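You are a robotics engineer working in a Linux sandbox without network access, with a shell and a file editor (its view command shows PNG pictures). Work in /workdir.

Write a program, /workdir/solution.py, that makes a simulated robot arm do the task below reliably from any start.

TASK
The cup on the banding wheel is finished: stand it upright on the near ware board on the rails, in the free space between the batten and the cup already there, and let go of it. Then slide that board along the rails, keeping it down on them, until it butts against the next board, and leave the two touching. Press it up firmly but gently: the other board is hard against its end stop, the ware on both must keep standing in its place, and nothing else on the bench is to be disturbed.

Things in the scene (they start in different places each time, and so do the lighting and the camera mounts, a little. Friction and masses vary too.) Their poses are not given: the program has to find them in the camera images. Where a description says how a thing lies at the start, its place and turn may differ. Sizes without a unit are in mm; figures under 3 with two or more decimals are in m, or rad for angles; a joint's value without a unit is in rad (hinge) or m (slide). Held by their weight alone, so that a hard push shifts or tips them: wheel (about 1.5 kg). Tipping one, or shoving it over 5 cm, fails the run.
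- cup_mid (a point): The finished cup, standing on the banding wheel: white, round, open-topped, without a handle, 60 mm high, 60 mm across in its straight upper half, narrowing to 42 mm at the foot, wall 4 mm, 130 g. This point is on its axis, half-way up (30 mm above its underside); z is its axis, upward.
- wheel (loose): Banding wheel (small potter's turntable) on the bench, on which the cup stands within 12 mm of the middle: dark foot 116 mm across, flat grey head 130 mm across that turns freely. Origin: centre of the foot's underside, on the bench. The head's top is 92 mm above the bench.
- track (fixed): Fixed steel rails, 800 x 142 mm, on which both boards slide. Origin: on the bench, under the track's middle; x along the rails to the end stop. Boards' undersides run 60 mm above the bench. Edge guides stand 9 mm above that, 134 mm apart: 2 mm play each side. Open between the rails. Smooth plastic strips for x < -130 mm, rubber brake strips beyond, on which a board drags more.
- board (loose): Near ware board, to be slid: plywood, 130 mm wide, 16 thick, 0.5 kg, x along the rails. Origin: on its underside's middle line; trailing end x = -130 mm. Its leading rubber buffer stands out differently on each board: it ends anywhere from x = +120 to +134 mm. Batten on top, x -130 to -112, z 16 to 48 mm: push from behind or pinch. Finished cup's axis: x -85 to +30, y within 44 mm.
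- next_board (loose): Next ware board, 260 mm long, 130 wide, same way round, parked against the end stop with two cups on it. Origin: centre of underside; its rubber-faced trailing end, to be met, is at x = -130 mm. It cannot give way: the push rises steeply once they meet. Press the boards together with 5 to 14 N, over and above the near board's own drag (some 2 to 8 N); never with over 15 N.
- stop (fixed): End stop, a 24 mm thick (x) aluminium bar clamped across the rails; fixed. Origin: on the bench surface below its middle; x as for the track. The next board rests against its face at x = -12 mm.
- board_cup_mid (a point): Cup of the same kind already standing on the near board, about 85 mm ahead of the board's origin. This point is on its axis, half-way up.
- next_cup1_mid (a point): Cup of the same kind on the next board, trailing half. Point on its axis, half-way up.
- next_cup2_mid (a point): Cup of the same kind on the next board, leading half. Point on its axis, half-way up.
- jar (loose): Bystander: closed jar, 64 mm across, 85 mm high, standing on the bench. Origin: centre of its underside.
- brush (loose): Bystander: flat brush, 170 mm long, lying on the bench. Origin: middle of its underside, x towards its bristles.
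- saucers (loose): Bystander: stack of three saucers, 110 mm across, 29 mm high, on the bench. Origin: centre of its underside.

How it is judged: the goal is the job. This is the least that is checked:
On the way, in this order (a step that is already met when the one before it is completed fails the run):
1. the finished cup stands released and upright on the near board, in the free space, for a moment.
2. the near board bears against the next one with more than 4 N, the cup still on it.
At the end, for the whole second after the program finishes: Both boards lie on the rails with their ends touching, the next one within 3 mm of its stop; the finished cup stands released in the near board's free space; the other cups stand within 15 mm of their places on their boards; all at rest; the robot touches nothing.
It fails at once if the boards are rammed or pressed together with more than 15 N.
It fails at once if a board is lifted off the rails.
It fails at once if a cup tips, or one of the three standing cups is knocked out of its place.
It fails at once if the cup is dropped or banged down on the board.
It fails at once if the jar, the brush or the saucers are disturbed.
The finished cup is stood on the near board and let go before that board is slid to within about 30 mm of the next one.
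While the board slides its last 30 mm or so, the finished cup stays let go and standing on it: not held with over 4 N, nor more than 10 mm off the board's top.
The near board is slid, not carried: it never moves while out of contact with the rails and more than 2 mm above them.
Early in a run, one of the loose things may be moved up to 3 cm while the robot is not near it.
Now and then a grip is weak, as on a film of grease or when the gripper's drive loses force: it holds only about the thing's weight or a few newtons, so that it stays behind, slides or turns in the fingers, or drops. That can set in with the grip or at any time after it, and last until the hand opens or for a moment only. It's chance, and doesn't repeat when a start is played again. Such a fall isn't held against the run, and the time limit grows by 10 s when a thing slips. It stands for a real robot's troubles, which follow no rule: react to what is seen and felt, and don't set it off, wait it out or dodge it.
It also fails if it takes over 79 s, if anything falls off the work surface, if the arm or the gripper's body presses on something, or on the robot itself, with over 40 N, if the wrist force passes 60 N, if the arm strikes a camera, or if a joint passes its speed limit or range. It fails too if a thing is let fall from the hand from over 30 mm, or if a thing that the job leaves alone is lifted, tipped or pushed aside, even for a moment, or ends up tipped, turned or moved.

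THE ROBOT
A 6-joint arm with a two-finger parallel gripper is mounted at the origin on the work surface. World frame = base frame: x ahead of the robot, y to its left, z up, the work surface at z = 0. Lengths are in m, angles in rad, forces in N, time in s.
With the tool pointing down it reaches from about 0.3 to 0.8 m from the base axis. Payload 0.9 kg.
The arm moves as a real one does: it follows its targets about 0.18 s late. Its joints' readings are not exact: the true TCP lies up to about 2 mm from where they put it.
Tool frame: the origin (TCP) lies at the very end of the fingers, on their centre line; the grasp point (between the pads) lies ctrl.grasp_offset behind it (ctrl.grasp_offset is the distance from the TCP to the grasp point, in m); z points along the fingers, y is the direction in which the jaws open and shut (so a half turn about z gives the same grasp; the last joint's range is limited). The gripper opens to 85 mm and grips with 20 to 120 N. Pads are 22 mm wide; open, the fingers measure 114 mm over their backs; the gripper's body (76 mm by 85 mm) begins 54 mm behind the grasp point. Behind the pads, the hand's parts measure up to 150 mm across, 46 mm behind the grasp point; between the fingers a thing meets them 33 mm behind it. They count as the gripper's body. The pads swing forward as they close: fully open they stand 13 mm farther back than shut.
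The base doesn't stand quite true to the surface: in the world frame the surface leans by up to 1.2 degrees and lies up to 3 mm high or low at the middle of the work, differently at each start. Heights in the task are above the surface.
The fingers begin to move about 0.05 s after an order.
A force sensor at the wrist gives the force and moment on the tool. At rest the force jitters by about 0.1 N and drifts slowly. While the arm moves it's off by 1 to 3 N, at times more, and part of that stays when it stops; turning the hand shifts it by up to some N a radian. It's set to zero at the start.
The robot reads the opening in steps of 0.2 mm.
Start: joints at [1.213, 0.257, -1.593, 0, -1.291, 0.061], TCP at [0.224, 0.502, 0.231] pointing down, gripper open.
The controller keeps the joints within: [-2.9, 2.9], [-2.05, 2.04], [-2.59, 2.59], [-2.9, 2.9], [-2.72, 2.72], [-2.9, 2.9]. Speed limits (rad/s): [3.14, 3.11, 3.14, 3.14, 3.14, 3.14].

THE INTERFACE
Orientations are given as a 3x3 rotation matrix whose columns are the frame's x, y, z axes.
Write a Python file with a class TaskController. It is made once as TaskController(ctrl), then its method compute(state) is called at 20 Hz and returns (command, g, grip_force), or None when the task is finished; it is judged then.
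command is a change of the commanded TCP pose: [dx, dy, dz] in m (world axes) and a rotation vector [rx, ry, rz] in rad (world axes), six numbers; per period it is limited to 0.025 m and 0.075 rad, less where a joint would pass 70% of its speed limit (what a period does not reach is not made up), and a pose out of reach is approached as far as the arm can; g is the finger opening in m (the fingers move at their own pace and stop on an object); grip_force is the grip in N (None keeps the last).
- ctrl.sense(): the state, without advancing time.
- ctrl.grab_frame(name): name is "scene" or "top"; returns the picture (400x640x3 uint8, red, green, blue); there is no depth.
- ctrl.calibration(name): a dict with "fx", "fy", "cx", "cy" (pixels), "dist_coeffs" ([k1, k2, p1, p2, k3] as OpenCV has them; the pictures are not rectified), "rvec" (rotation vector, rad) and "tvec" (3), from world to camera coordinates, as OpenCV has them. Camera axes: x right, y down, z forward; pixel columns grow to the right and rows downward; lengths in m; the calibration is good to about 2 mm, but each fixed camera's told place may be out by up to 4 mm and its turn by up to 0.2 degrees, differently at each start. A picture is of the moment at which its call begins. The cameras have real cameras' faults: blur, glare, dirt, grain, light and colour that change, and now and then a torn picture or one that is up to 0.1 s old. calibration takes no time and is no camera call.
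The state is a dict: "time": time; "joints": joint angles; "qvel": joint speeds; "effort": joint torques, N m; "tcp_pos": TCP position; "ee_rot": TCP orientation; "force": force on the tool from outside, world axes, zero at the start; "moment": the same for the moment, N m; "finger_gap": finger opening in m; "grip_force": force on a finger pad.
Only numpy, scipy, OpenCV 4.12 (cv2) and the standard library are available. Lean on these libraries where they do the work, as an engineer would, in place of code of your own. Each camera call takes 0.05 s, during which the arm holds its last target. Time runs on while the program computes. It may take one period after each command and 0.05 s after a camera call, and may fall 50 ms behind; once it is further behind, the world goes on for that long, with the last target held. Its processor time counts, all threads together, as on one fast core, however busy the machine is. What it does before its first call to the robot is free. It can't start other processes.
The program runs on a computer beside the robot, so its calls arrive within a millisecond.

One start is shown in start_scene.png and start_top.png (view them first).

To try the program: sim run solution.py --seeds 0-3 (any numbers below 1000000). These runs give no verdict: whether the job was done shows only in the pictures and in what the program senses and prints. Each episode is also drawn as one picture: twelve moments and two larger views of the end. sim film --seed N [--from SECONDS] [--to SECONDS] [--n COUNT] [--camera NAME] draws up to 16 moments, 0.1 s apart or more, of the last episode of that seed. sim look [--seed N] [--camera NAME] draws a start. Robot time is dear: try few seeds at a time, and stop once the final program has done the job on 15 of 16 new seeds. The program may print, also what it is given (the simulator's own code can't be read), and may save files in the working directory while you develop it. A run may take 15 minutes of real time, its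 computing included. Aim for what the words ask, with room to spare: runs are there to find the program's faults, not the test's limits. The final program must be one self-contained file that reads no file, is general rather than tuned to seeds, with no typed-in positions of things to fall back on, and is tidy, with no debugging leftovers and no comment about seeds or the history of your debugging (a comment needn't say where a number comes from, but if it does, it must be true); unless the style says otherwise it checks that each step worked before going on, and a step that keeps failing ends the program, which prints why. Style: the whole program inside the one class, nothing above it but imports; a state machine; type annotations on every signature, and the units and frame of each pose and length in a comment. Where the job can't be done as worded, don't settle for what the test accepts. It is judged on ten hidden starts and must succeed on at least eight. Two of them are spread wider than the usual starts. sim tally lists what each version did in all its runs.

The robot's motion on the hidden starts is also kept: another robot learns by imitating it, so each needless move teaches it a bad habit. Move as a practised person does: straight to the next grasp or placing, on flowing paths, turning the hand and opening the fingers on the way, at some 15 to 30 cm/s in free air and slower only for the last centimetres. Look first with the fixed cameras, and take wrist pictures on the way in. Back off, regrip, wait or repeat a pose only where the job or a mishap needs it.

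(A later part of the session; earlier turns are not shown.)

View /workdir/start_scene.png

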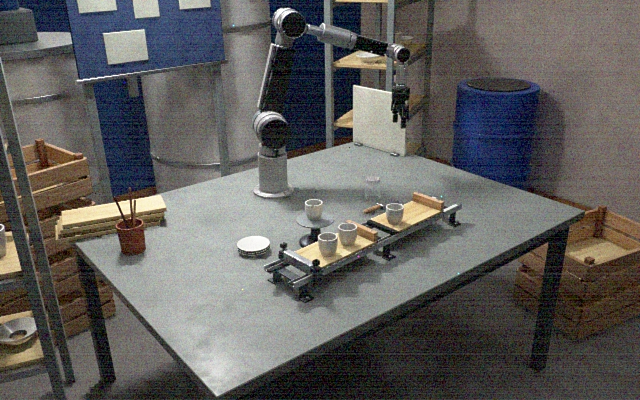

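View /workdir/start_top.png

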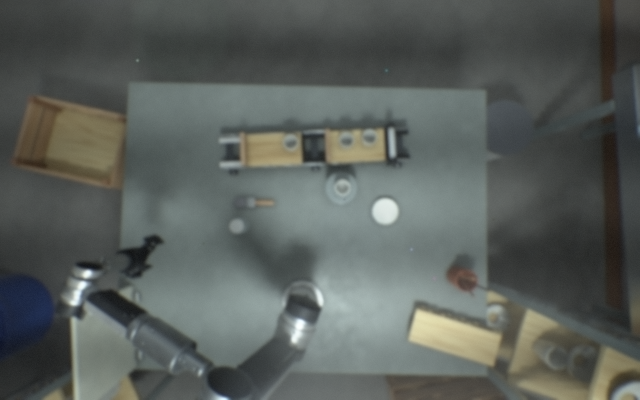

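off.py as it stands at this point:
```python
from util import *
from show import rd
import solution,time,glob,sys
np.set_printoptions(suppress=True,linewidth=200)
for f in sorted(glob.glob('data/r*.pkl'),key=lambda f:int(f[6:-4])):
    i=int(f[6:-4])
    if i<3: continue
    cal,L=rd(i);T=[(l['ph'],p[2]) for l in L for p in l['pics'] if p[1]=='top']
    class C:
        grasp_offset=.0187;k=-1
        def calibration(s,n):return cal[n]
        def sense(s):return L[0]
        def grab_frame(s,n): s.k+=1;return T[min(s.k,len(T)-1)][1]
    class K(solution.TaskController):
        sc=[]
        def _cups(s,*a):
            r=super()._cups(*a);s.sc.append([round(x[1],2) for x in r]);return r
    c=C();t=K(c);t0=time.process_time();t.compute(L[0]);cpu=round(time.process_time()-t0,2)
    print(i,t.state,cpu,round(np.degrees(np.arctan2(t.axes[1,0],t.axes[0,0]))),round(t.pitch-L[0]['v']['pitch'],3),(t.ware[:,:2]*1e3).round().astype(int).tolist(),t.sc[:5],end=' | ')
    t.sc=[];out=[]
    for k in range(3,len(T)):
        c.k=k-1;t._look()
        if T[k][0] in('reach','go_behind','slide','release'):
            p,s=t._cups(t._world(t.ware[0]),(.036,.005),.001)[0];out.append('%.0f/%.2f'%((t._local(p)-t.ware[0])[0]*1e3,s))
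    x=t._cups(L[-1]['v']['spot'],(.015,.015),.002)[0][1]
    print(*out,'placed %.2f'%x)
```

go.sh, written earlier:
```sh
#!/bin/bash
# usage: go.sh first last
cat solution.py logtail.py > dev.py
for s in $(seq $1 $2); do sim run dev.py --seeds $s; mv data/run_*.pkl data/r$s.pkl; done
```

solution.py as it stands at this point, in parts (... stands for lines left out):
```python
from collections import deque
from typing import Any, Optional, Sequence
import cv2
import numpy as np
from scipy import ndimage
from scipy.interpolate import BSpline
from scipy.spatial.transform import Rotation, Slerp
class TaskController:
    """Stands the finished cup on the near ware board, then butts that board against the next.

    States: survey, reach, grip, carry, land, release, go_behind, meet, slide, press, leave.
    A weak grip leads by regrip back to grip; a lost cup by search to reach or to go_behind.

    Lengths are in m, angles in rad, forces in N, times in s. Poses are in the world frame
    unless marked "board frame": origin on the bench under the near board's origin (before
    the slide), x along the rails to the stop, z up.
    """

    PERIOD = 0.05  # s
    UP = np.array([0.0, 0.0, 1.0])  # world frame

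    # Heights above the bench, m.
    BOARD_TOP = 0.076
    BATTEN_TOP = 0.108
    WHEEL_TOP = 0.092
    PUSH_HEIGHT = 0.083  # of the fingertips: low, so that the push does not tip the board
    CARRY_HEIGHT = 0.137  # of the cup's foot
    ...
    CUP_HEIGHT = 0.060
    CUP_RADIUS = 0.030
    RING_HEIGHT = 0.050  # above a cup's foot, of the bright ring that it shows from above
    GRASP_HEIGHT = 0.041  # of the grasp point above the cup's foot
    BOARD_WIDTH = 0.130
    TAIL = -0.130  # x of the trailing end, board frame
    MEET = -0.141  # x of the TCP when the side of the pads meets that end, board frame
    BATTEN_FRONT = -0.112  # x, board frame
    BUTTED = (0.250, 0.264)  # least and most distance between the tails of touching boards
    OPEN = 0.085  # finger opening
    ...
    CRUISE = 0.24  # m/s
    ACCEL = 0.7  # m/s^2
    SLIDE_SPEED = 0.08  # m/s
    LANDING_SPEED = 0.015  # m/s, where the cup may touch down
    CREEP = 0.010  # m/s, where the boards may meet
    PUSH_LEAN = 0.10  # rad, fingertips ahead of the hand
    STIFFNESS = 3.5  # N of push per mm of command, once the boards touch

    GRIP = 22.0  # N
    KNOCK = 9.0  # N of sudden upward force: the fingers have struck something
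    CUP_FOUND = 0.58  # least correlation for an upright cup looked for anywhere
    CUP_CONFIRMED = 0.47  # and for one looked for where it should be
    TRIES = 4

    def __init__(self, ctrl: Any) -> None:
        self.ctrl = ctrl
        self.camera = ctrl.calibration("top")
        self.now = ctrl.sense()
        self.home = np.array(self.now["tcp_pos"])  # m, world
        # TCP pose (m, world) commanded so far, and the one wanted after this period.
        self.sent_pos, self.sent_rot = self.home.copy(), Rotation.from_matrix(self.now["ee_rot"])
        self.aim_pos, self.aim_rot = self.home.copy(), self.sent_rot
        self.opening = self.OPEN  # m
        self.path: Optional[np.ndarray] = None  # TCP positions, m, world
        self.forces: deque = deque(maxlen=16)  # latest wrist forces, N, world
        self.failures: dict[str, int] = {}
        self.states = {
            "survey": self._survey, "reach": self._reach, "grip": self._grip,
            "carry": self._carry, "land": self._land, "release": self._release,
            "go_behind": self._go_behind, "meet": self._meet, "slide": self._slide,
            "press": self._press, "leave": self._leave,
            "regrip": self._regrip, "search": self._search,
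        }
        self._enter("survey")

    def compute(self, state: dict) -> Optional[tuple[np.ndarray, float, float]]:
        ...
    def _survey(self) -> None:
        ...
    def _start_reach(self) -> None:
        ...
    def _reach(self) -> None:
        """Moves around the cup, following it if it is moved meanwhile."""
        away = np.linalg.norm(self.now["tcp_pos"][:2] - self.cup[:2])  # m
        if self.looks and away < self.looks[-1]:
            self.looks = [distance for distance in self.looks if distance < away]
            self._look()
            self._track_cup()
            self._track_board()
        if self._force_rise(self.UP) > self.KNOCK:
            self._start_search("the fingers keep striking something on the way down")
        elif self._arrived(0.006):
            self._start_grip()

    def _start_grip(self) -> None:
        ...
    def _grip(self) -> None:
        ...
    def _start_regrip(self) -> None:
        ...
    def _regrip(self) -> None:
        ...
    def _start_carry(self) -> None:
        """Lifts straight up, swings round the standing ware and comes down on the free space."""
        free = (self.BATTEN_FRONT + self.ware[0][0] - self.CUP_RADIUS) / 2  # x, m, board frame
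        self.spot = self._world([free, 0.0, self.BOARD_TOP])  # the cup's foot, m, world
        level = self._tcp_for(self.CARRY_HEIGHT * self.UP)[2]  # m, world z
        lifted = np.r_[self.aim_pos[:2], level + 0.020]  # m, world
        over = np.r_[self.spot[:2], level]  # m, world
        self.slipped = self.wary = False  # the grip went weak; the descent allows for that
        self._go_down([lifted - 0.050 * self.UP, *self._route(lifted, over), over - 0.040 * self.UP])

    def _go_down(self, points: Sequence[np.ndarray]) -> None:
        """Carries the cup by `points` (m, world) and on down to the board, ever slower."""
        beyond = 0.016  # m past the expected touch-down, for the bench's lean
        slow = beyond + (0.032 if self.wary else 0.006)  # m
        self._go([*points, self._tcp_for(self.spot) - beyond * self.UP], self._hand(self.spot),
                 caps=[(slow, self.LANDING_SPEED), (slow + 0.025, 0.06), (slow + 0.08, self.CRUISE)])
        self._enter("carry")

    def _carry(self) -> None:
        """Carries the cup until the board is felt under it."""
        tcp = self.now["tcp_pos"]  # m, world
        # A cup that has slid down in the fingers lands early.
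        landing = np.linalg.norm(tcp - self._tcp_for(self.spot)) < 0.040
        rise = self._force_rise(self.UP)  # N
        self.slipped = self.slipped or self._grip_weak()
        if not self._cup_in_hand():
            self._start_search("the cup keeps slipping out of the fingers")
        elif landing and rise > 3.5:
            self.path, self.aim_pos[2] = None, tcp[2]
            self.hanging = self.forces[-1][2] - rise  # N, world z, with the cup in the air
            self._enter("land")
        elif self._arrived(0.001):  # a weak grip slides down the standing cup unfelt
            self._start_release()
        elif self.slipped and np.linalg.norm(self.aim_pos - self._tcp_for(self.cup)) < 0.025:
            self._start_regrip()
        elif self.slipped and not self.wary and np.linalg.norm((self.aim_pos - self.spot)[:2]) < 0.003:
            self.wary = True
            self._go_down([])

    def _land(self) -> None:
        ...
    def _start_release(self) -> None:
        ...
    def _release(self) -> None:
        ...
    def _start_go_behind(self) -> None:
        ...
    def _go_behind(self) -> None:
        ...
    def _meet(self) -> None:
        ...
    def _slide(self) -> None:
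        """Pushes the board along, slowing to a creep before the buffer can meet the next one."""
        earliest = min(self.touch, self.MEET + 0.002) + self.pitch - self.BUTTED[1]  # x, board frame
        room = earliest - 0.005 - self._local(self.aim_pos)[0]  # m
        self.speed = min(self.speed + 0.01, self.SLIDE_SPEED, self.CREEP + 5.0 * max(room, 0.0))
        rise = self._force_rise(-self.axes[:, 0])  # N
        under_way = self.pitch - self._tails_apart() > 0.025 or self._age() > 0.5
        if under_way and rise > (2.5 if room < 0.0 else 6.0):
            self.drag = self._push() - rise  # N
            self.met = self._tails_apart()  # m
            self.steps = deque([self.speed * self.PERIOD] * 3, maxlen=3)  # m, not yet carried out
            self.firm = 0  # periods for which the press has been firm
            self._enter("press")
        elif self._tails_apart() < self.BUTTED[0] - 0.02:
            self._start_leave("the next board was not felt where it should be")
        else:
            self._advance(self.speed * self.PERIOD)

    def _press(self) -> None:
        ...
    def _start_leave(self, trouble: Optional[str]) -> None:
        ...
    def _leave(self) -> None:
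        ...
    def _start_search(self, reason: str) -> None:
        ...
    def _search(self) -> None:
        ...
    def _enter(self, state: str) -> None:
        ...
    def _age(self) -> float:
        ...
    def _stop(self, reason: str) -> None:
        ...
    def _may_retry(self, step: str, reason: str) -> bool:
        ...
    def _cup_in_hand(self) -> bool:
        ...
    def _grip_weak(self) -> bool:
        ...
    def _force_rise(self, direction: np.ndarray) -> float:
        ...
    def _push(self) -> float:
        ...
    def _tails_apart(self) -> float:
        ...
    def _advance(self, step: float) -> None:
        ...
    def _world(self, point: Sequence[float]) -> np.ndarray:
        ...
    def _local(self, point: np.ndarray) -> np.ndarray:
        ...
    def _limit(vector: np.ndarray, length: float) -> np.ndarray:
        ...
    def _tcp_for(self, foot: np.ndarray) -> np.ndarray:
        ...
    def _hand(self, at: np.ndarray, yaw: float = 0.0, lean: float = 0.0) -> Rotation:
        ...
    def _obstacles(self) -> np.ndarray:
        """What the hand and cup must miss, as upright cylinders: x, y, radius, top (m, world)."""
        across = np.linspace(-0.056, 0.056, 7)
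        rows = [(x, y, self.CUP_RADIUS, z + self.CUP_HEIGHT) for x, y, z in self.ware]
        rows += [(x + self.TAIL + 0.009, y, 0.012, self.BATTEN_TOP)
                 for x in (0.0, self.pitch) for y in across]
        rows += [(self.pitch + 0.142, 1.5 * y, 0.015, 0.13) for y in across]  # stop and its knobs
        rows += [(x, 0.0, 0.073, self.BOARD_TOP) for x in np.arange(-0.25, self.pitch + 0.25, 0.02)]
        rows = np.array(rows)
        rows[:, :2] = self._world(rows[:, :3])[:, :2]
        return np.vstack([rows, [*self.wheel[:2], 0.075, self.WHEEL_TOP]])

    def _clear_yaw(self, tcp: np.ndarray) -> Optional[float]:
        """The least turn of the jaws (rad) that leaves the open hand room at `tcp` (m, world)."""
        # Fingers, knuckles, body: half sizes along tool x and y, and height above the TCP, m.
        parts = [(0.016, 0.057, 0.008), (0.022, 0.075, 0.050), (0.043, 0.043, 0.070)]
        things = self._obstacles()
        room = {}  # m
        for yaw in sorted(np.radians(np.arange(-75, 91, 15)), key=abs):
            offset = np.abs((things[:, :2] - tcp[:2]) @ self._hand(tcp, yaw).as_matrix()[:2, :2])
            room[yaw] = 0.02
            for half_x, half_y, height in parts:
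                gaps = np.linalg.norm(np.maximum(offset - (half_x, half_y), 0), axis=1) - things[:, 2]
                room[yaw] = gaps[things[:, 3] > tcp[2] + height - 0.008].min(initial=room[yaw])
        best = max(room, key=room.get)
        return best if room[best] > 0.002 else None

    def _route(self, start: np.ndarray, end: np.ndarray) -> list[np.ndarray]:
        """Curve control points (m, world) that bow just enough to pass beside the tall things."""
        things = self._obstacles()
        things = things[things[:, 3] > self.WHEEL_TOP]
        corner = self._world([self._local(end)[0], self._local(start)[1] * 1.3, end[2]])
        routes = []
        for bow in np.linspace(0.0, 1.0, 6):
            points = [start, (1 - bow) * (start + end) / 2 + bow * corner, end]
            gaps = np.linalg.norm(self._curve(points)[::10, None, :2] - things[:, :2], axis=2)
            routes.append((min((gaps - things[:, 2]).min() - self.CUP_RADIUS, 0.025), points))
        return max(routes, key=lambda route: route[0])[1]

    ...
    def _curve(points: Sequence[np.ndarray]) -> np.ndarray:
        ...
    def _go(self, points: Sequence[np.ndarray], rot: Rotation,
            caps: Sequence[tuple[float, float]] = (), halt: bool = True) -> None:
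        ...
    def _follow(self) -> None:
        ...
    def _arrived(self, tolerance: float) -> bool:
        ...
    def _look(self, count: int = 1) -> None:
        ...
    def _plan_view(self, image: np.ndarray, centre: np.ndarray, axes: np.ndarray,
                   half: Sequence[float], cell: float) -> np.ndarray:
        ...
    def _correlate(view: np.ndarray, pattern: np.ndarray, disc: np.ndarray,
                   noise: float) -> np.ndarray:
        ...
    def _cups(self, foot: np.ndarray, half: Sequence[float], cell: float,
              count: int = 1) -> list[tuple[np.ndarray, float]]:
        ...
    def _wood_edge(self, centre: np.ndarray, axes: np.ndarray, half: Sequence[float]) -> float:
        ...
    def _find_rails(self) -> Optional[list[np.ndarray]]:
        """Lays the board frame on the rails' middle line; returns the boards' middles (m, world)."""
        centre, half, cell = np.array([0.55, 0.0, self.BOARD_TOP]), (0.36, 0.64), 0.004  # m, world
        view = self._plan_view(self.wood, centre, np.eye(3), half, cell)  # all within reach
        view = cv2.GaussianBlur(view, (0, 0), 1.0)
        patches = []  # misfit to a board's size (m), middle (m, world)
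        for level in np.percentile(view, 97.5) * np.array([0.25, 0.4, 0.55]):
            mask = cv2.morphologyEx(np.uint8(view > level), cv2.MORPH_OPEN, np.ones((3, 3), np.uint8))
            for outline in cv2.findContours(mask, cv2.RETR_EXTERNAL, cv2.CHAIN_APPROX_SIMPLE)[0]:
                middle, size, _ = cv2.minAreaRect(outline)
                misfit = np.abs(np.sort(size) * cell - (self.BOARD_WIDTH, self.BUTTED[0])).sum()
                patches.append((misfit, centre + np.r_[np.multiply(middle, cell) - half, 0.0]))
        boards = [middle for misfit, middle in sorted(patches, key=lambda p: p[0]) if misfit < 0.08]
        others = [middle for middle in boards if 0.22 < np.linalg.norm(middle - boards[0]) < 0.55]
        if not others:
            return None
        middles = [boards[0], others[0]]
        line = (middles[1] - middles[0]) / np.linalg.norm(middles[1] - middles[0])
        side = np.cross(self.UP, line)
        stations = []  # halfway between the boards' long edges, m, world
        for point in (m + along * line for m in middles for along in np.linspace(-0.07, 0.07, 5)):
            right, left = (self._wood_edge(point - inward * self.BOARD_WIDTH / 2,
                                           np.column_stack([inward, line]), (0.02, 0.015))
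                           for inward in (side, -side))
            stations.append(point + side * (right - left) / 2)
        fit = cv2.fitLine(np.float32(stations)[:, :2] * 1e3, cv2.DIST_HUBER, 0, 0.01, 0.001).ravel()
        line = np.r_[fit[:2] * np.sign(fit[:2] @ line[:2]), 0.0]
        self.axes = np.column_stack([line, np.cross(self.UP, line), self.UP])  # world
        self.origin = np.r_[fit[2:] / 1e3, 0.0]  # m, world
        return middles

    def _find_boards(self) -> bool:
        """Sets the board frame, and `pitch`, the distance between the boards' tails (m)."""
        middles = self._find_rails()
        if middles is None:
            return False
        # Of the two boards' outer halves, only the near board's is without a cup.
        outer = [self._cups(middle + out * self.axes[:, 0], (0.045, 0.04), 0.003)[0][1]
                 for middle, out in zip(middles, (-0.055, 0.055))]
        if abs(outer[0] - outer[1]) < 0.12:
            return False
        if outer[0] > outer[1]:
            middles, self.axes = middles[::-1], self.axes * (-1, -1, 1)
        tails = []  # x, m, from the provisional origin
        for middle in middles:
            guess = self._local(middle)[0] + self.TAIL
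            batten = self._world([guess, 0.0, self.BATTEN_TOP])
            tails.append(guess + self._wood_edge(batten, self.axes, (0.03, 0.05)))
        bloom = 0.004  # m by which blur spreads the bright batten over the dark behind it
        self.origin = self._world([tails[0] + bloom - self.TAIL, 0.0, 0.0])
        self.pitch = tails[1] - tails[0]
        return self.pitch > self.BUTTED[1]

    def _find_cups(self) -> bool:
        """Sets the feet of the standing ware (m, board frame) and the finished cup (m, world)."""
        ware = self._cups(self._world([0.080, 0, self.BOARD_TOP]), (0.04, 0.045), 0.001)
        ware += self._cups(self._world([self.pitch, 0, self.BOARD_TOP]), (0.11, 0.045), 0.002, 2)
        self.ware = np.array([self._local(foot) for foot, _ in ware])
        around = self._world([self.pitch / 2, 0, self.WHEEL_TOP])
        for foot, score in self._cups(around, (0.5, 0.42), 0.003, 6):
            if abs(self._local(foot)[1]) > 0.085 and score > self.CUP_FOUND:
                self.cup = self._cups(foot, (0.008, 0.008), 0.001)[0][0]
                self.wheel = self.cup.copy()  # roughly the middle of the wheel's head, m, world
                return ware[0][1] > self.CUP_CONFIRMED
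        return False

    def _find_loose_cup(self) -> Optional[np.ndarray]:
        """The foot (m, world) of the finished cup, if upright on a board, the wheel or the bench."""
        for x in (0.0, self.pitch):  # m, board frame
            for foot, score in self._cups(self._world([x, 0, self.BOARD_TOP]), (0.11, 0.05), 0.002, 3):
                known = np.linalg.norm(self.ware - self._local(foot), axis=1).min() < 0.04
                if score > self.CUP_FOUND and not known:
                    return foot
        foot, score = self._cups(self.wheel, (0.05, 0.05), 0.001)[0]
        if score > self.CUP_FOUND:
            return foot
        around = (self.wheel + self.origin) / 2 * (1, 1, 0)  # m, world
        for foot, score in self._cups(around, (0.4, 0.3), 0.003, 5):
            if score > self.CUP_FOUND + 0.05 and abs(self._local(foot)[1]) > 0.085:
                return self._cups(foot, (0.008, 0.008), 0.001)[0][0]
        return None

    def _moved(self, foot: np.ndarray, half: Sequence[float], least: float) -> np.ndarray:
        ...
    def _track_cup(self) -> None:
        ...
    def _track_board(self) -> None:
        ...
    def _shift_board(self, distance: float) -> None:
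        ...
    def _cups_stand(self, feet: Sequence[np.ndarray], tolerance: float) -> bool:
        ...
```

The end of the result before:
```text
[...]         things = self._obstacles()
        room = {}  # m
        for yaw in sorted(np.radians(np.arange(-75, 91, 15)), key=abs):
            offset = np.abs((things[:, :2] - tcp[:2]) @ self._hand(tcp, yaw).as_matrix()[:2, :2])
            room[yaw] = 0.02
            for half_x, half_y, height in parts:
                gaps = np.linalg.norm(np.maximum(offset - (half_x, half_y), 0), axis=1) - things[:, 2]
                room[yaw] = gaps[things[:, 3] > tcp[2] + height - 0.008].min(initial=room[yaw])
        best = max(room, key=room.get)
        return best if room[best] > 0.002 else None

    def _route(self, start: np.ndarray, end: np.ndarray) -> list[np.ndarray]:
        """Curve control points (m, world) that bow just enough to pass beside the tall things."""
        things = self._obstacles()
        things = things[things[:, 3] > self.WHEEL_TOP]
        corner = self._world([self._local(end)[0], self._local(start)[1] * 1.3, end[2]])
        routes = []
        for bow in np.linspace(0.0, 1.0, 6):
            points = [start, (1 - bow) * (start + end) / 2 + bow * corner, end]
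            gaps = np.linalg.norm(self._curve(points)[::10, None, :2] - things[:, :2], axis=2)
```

```bash
cd /workdir; python - <<'E'
s=open('solution.py').read()
def R(a,b,n=1):
    global s
    assert s.count(a)==n,(a,s.count(a))
    s=s.replace(a,b)
R('''origin on the bench under the near board's origin (before
    the slide), x along the rails to the stop, z up.''','''origin on the bench under the near board's origin (it stays
    put during a push), x along the rails to the stop, z up. A cup's "foot" is the middle of
    its underside.''')
R('least correlation for','least score for')
R('"""Moves around the cup, following it if it is moved meanwhile."""','"""Brings the open fingers down over the cup, following it if it is moved meanwhile."""')
R('''        self.failures: dict[str, int] = {}
''','''        self.failures: dict[str, int] = {}
        # What the survey finds and later pictures keep up to date.
        self.origin: np.ndarray  # of the board frame, m, world
        self.axes: np.ndarray  # of the board frame, as columns, world
        self.pitch: float  # distance between the two boards' trailing ends, m
        self.ware: np.ndarray  # feet of the standing cups, the near board's first, m, board frame
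        self.cup: np.ndarray  # foot of the finished cup before it is picked up, m, world
        self.wheel: np.ndarray  # roughly the middle of the wheel's head, m, world
''')
R('''self.cup.copy()  # roughly the middle of the wheel's head, m, world''','self.cup.copy()')
R('''        self.slipped = self.wary = False  # the grip went weak; the descent allows for that
        self._go_down([lifted - 0.050 * self.UP, *self._route(lifted, over), over - 0.040 * self.UP])''','''        self.slipped = False  # whether the grip has gone weak on this trip
        self.wary = False  # whether the descent has been slowed for that
        self._go_down([lifted - 0.05 * self.UP, *self._route(lifted, over), over - 0.04 * self.UP])''')
R('''        self._go([*points, self._tcp_for(self.spot) - beyond * self.UP], self._hand(self.spot),
                 caps=[(slow, self.LANDING_SPEED), (slow + 0.025, 0.06), (slow + 0.08, self.CRUISE)])''','''        caps = [(slow, self.LANDING_SPEED), (slow + 0.025, 0.06), (slow + 0.08, self.CRUISE)]
        self._go([*points, self._tcp_for(self.spot) - beyond * self.UP], self._hand(self.spot), caps)'''.replace("self._go([*points, self._tcp_for(self.spot) - beyond * self.UP], self._hand(self.spot), caps)","end = self._tcp_for(self.spot) - beyond * self.UP  # m, world\n        self._go([*points, end], self._hand(self.spot), caps)"))
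R('''        elif self.slipped and not self.wary and np.linalg.norm((self.aim_pos - self.spot)[:2]) < 0.003:''','''        elif self.slipped and overhead and not self.wary:''')
R('''        rise = self._force_rise(self.UP)  # N
        self.slipped''','''        overhead = np.linalg.norm(self.aim_pos[:2] - self.spot[:2]) < 0.003
        rise = self._force_rise(self.UP)  # N
        self.slipped''')
R('''        earliest = min(self.touch, self.MEET + 0.002) + self.pitch - self.BUTTED[1]  # x, board frame''','''        # The least x of the TCP (m, board frame) at which the boards can meet.
        earliest = min(self.touch, self.MEET + 0.002) + self.pitch - self.BUTTED[1]''')
R('''                gaps = np.linalg.norm(np.maximum(offset - (half_x, half_y), 0), axis=1) - things[:, 2]''','''                gaps = np.hypot(*np.maximum(offset - (half_x, half_y), 0).T) - things[:, 2]  # m''')
R('''returns the boards' middles (m, world)."""''','''gives the boards' middles (m, world)."""''')
R('''            mask = cv2.morphologyEx(np.uint8(view > level), cv2.MORPH_OPEN, np.ones((3, 3), np.uint8))''','''            mask = np.uint8(ndimage.binary_opening(view > level, np.ones((3, 3))))''')
R('''"""The foot (m, world) of the finished cup, if upright on a board, the wheel or the bench."""''','''"""The finished cup's foot (m, world), if upright on a board, the wheel or the bench."""''')
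R('''            for foot, score in self._cups(self._world([x, 0, self.BOARD_TOP]), (0.11, 0.05), 0.002, 3):''','''            middle = self._world([x, 0.0, self.BOARD_TOP])  # m, world
            for foot, score in self._cups(middle, (0.11, 0.05), 0.002, 3):''')
R("corner = self._world([self._local(end)[0], self._local(start)[1] * 1.3, end[2]])","corner = self._world([self._local(end)[0], self._local(start)[1] * 1.3, end[2]])  # m, world")
R("        across = np.linspace(-0.056, 0.056, 7)\n","        across = np.linspace(-0.056, 0.056, 7)  # y, m, board frame\n")
R("batten = self._world([guess, 0.0, self.BATTEN_TOP])","batten = self._world([guess, 0.0, self.BATTEN_TOP])  # m, world")
R("guess = self._local(middle)[0] + self.TAIL","guess = self._local(middle)[0] + self.TAIL  # x, m, board frame")
R("around = self._world([self.pitch / 2, 0, self.WHEEL_TOP])","around = self._world([self.pitch / 2, 0, self.WHEEL_TOP])  # m, world")
R("self.met = self._tails_apart()  # m","self.met = self._tails_apart()  # m, when the rise was felt")
open('solution.py','w').write(s)
E
awk 'length>100{print FNR": "length}' solution.py; python off.py | cut -c1-40 | awk '{print $2,$4}' | sort | uniq -c | tr '\n' ';'; echo; sim run solution.py --seeds 100-115 | grep -v -e printed | sed "s|(forces smoothed.*limit)||"
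```

```text
      1 reach -82;      1 reach -83;      4 reach -84;      4 reach -85;      3 reach -86;      2 reach -87;      4 reach -88;      6 reach -89;      5 reach -90;      4 reach -91;
seed 100: ran (14.8 s)
  peaks : {'wrist_N': 13.99, 'joint_speed': 0.26}
    Done: the cup stands on the near board, which was butted with 7.8 N over a drag of 6.1 N.
seed 101: ran (17.1 s)
  peaks : {'wrist_N': 16.0, 'joint_speed': 0.27}
    Done: the cup stands on the near board, which was butted with 8.4 N over a drag of 3.3 N.
seed 102: ran (19.8 s)
  peaks : {'wrist_N': 14.87, 'joint_speed': 0.28}
    Done: the cup stands on the near board, which was butted with 8.2 N over a drag of 3.7 N.
seed 103: ran (18.15 s)
  peaks : {'wrist_N': 13.5, 'joint_speed': 0.27}
    Done: the cup stands on the near board, which was butted with 8.2 N over a drag of 4.7 N.
seed 104: ran (17.0 s)
  peaks : {'wrist_N': 15.55, 'joint_speed': 0.26}
    Done: the cup stands on the near board, which was butted with 8.2 N over a drag of 5.2 N.
seed 105: ran (15.25 s)
  peaks : {'wrist_N': 13.72, 'joint_speed': 0.29}
    Done: the cup stands on the near board, which was butted with 8.1 N over a drag of 4.4 N.
seed 106: ran (14.35 s)
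  peaks : {'wrist_N': 14.3, 'joint_speed': 0.27}
    Done: the cup stands on the near board, which was butted with 8.3 N over a drag of 3.4 N.
seed 107: ran (14.75 s)
  peaks : {'wrist_N': 15.3, 'joint_speed': 0.31}
    Done: the cup stands on the near board, which was butted with 8.2 N over a drag of 3.4 N.
seed 108: ran (16.1 s)
  peaks : {'wrist_N': 15.11, 'joint_speed': 0.29}
    Done: the cup stands on the near board, which was butted with 8.6 N over a drag of 4.6 N.
seed 109: ran (16.4 s)
  peaks : {'wrist_N': 12.99, 'joint_speed': 0.28}
    Done: the cup stands on the near board, which was butted with 8.5 N over a drag of 4.3 N.
seed 110: ran (15.55 s)
  peaks : {'wrist_N': 16.48, 'joint_speed': 0.29}
    Done: the cup stands on the near board, which was butted with 8.3 N over a drag of 4.6 N.
seed 111: ran (16.7 s)
  peaks : {'wrist_N': 14.95, 'joint_speed': 0.29}
    Done: the cup stands on the near board, which was butted with 7.9 N over a drag of 6.8 N.
seed 112: ran (15.35 s)
  peaks : {'wrist_N': 15.76, 'joint_speed': 0.28}
    Done: the cup stands on the near board, which was butted with 7.7 N over a drag of 7.1 N.
seed 113: ran (15.65 s)
  peaks : {'wrist_N': 13.42, 'joint_speed': 0.29}
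    Done: the cup stands on the near board, which was butted with 8.5 N over a drag of 3.4 N.
seed 114: ran (15.45 s)
  peaks : {'wrist_N': 15.46, 'joint_speed': 0.3}
    Done: the cup stands on the near board, which was butted with 7.7 N over a drag of 5.9 N.
seed 115: ran (16.55 s)
  peaks : {'wrist_N': 14.21, 'joint_speed': 0.27}
    Done: the cup stands on the near board, which was butted with 8.5 N over a drag of 3.1 N.
seed 100 drawn, picture: /workdir/pics/film_71_100.png
seed 101 drawn, picture: /workdir/pics/film_71_101.png
seed 102 drawn, picture: /workdir/pics/film_71_102.png
seed 103 drawn, picture: /workdir/pics/film_71_103.png
seed 104 drawn, picture: /workdir/pics/film_71_104.png
seed 105 drawn, picture: /workdir/pics/film_71_105.png
seed 106 drawn, picture: /workdir/pics/film_71_106.png
seed 107 drawn, picture: /workdir/pics/film_71_107.png
seed 108 drawn, picture: /workdir/pics/film_71_108.png
seed 109 drawn, picture: /workdir/pics/film_71_109.png
seed 110 drawn, picture: /workdir/pics/film_71_110.png
seed 111 drawn, picture: /workdir/pics/film_71_111.png
seed 112 drawn, picture: /workdir/pics/film_71_112.png
seed 113 drawn, picture: /workdir/pics/film_71_113.png
seed 114 drawn, picture: /workdir/pics/film_71_114.png
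seed 115 drawn, picture: /workdir/pics/film_71_115.png
16 run
```

```bash
cd /workdir; python - <<'E'
import cv2,numpy as np
I=[cv2.imread(f'pics/film_71_{s}.png') for s in range(100,116)]
for n,f in(('a',lambda x:cv2.resize(x[780:950,150:420],None,fx=1.8,fy=1.8,interpolation=cv2.INTER_CUBIC)),('b',lambda x:cv2.resize(x[840:1010,800:1070],None,fx=1.8,fy=1.8,interpolation=cv2.INTER_CUBIC))):
    t=[f(x) for x in I];cv2.imwrite(f'pics/end_{n}.png',np.vstack([np.hstack(t[i:i+4]) for i in range(0,16,4)]))
E
sim film --seed 102 --from 3 --to 10.5 --n 16; sim film --seed 103 --from 3 --to 10.5 --n 16; sim tally | tail -30
```

View /workdir/pics/end_a.png

View /workdir/pics/end_b.png

```text
picture: /workdir/pics/part_2_102.png
picture: /workdir/pics/part_3_103.png
version 1, grab.py: 2 runs, on seeds 0-1; peak wrist force 0 N, highest fall 0 mm, largest shift of a thing to be left alone 0 mm
version 2, grab.py: 14 runs, on seeds 2-15; peak wrist force 0 N, highest fall 0 mm, largest shift of a thing to be left alone 0 mm
version 3, dev.py: 2 runs, on seeds 1-2; peak wrist force 19 N, highest fall 0 mm, largest shift of a thing to be left alone 0 mm
version 4, dev.py: 4 runs, on seeds 3-6; peak wrist force 19 N, highest fall 0 mm, largest shift of a thing to be left alone 0 mm
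version 5, dev.py: 6 runs, on seeds 7-12; peak wrist force 19 N, highest fall 0 mm, largest shift of a thing to be left alone 1 mm
version 6, dev.py: 12 runs, on seeds 13-24; peak wrist force 46 N, highest fall 7 mm, largest shift of a thing to be left alone 74 mm
version 7, dev2.py: 1 runs, on seeds 23; peak wrist force 14 N, highest fall 0 mm, largest shift of a thing to be left alone 0 mm
version 8, dev2.py: 1 runs, on seeds 3; peak wrist force 26 N, highest fall 0 mm, largest shift of a thing to be left alone 0 mm
version 9, dev2.py: 1 runs, on seeds 14; peak wrist force 44 N, highest fall 0 mm, largest shift of a thing to be left alone 0 mm
version 10, dev.py: 12 runs, on seeds 25-36; peak wrist force 16 N, highest fall 0 mm, largest shift of a thing to be left alone 1 mm
version 11, solution.py as it stands: 16 runs, on seeds 100-115; peak wrist force 16 N, highest fall 0 mm, largest shift of a thing to be left alone 1 mm
```

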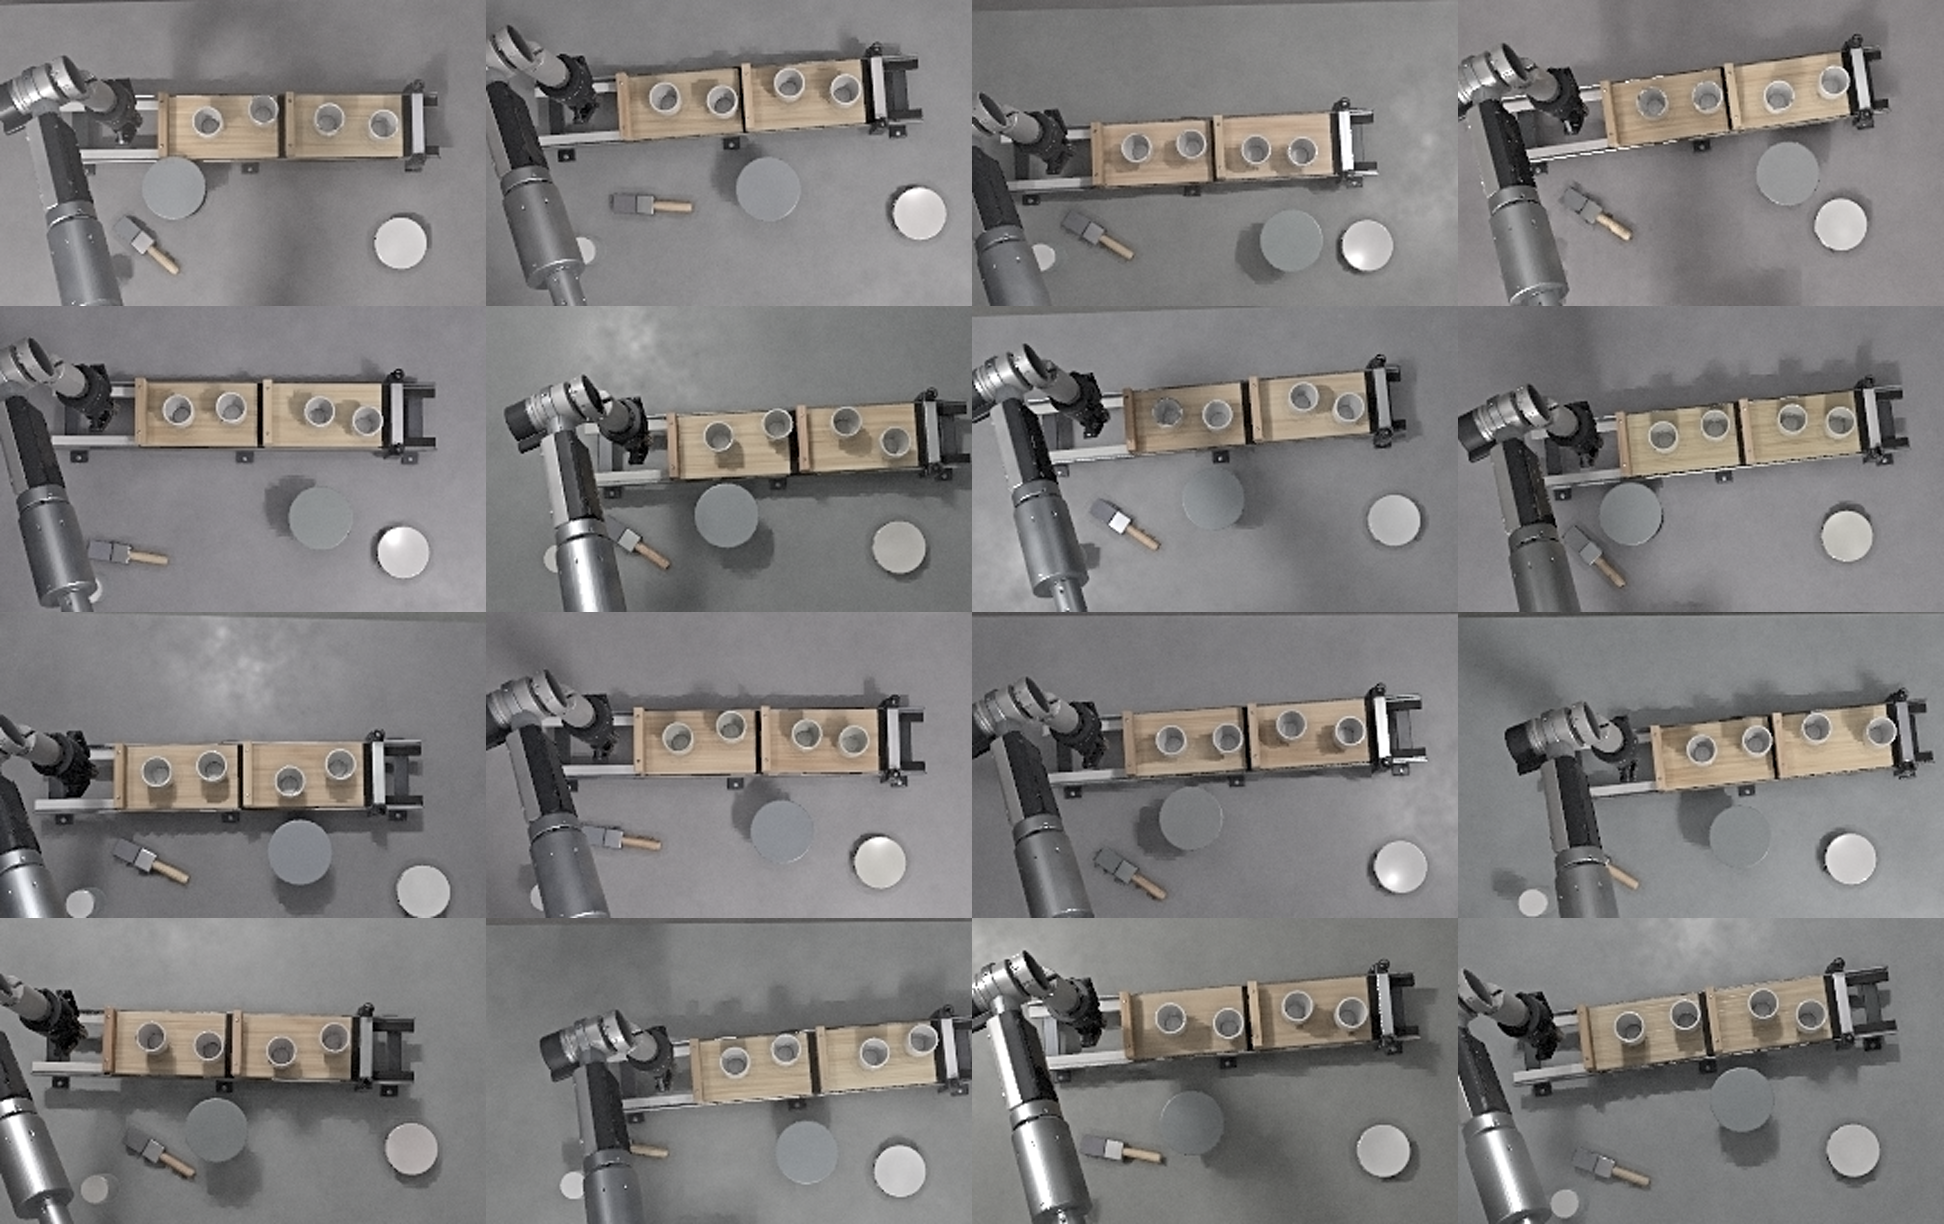

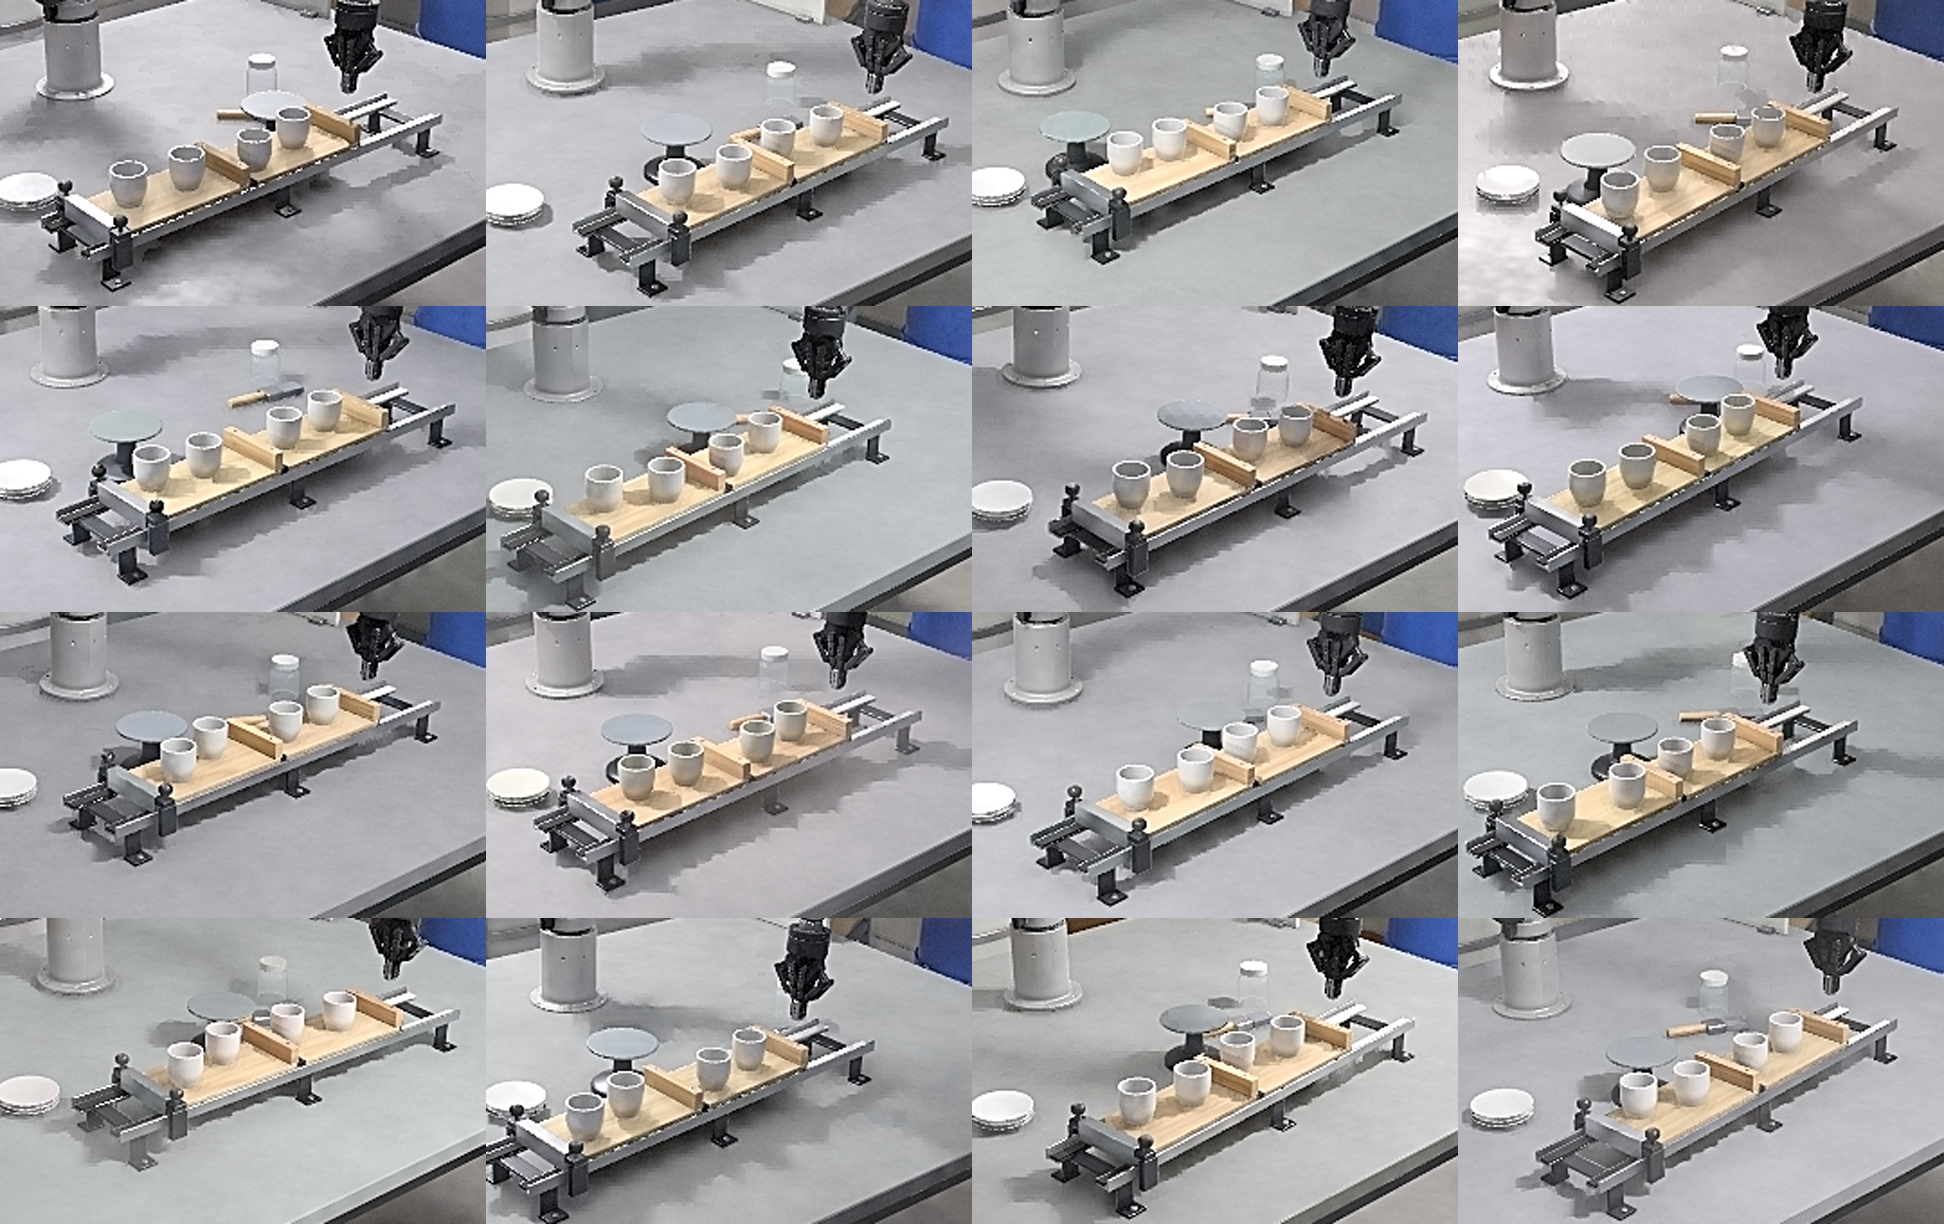

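View /workdir/pics/part_2_102.png

View /workdir/pics/part_3_103.png

```bash
cd /workdir; mkdir -p dev; mv data dev.py dev2.py go.sh grab.py inj.py logtail.py mont.py off.py p?.py perc.py plot.py show.py util.py dev/; rm -rf __pycache__; python - <<'E'
import ast
t=ast.parse(open('solution.py').read());print([type(n).__name__ for n in t.body])
print('unannotated',[f.name for f in ast.walk(t) if isinstance(f,ast.FunctionDef) and (f.returns is None or any(a.annotation is None and a.arg!='self' for a in f.args.args))])
E
grep -n -i -e seed -e 'open(' -e 'print(' solution.py; ls
```

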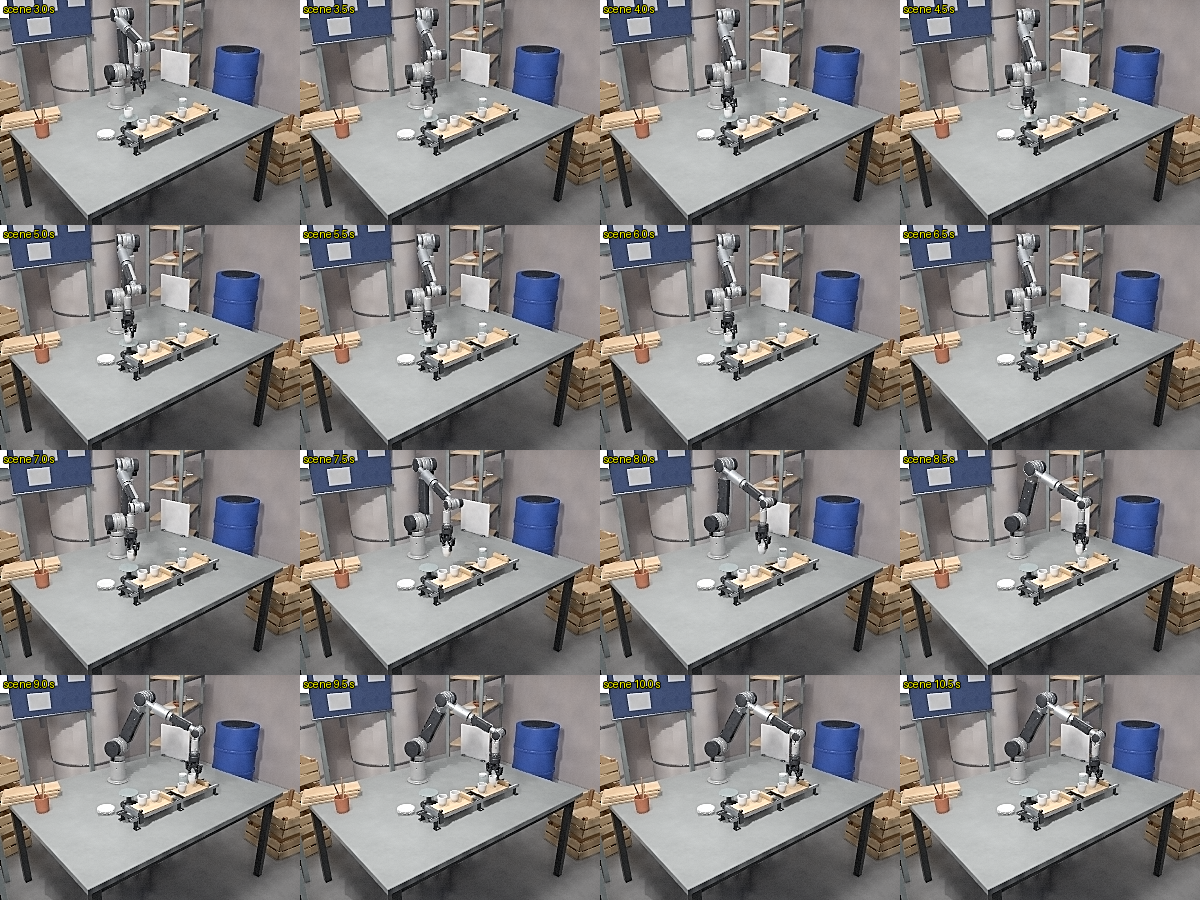

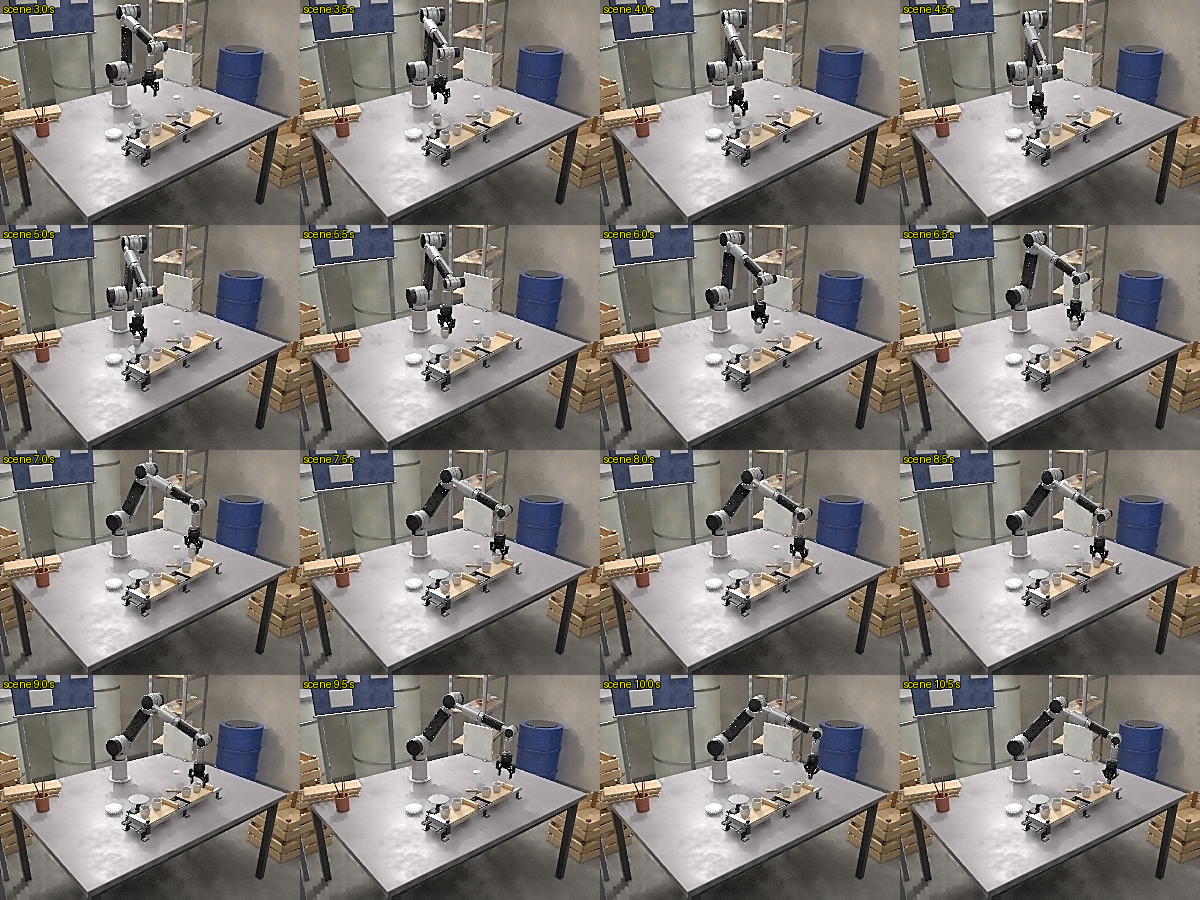

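```text
['ImportFrom', 'ImportFrom', 'Import', 'Import', 'ImportFrom', 'ImportFrom', 'ImportFrom', 'ClassDef']
unannotated []
332:            print(f"Done: the cup stands on the near board, which was butted with "
380:        print(f"Stopped in state '{self.state}': {reason}.")
dev
pics
solution.py
start_scene.png
start_top.png
```

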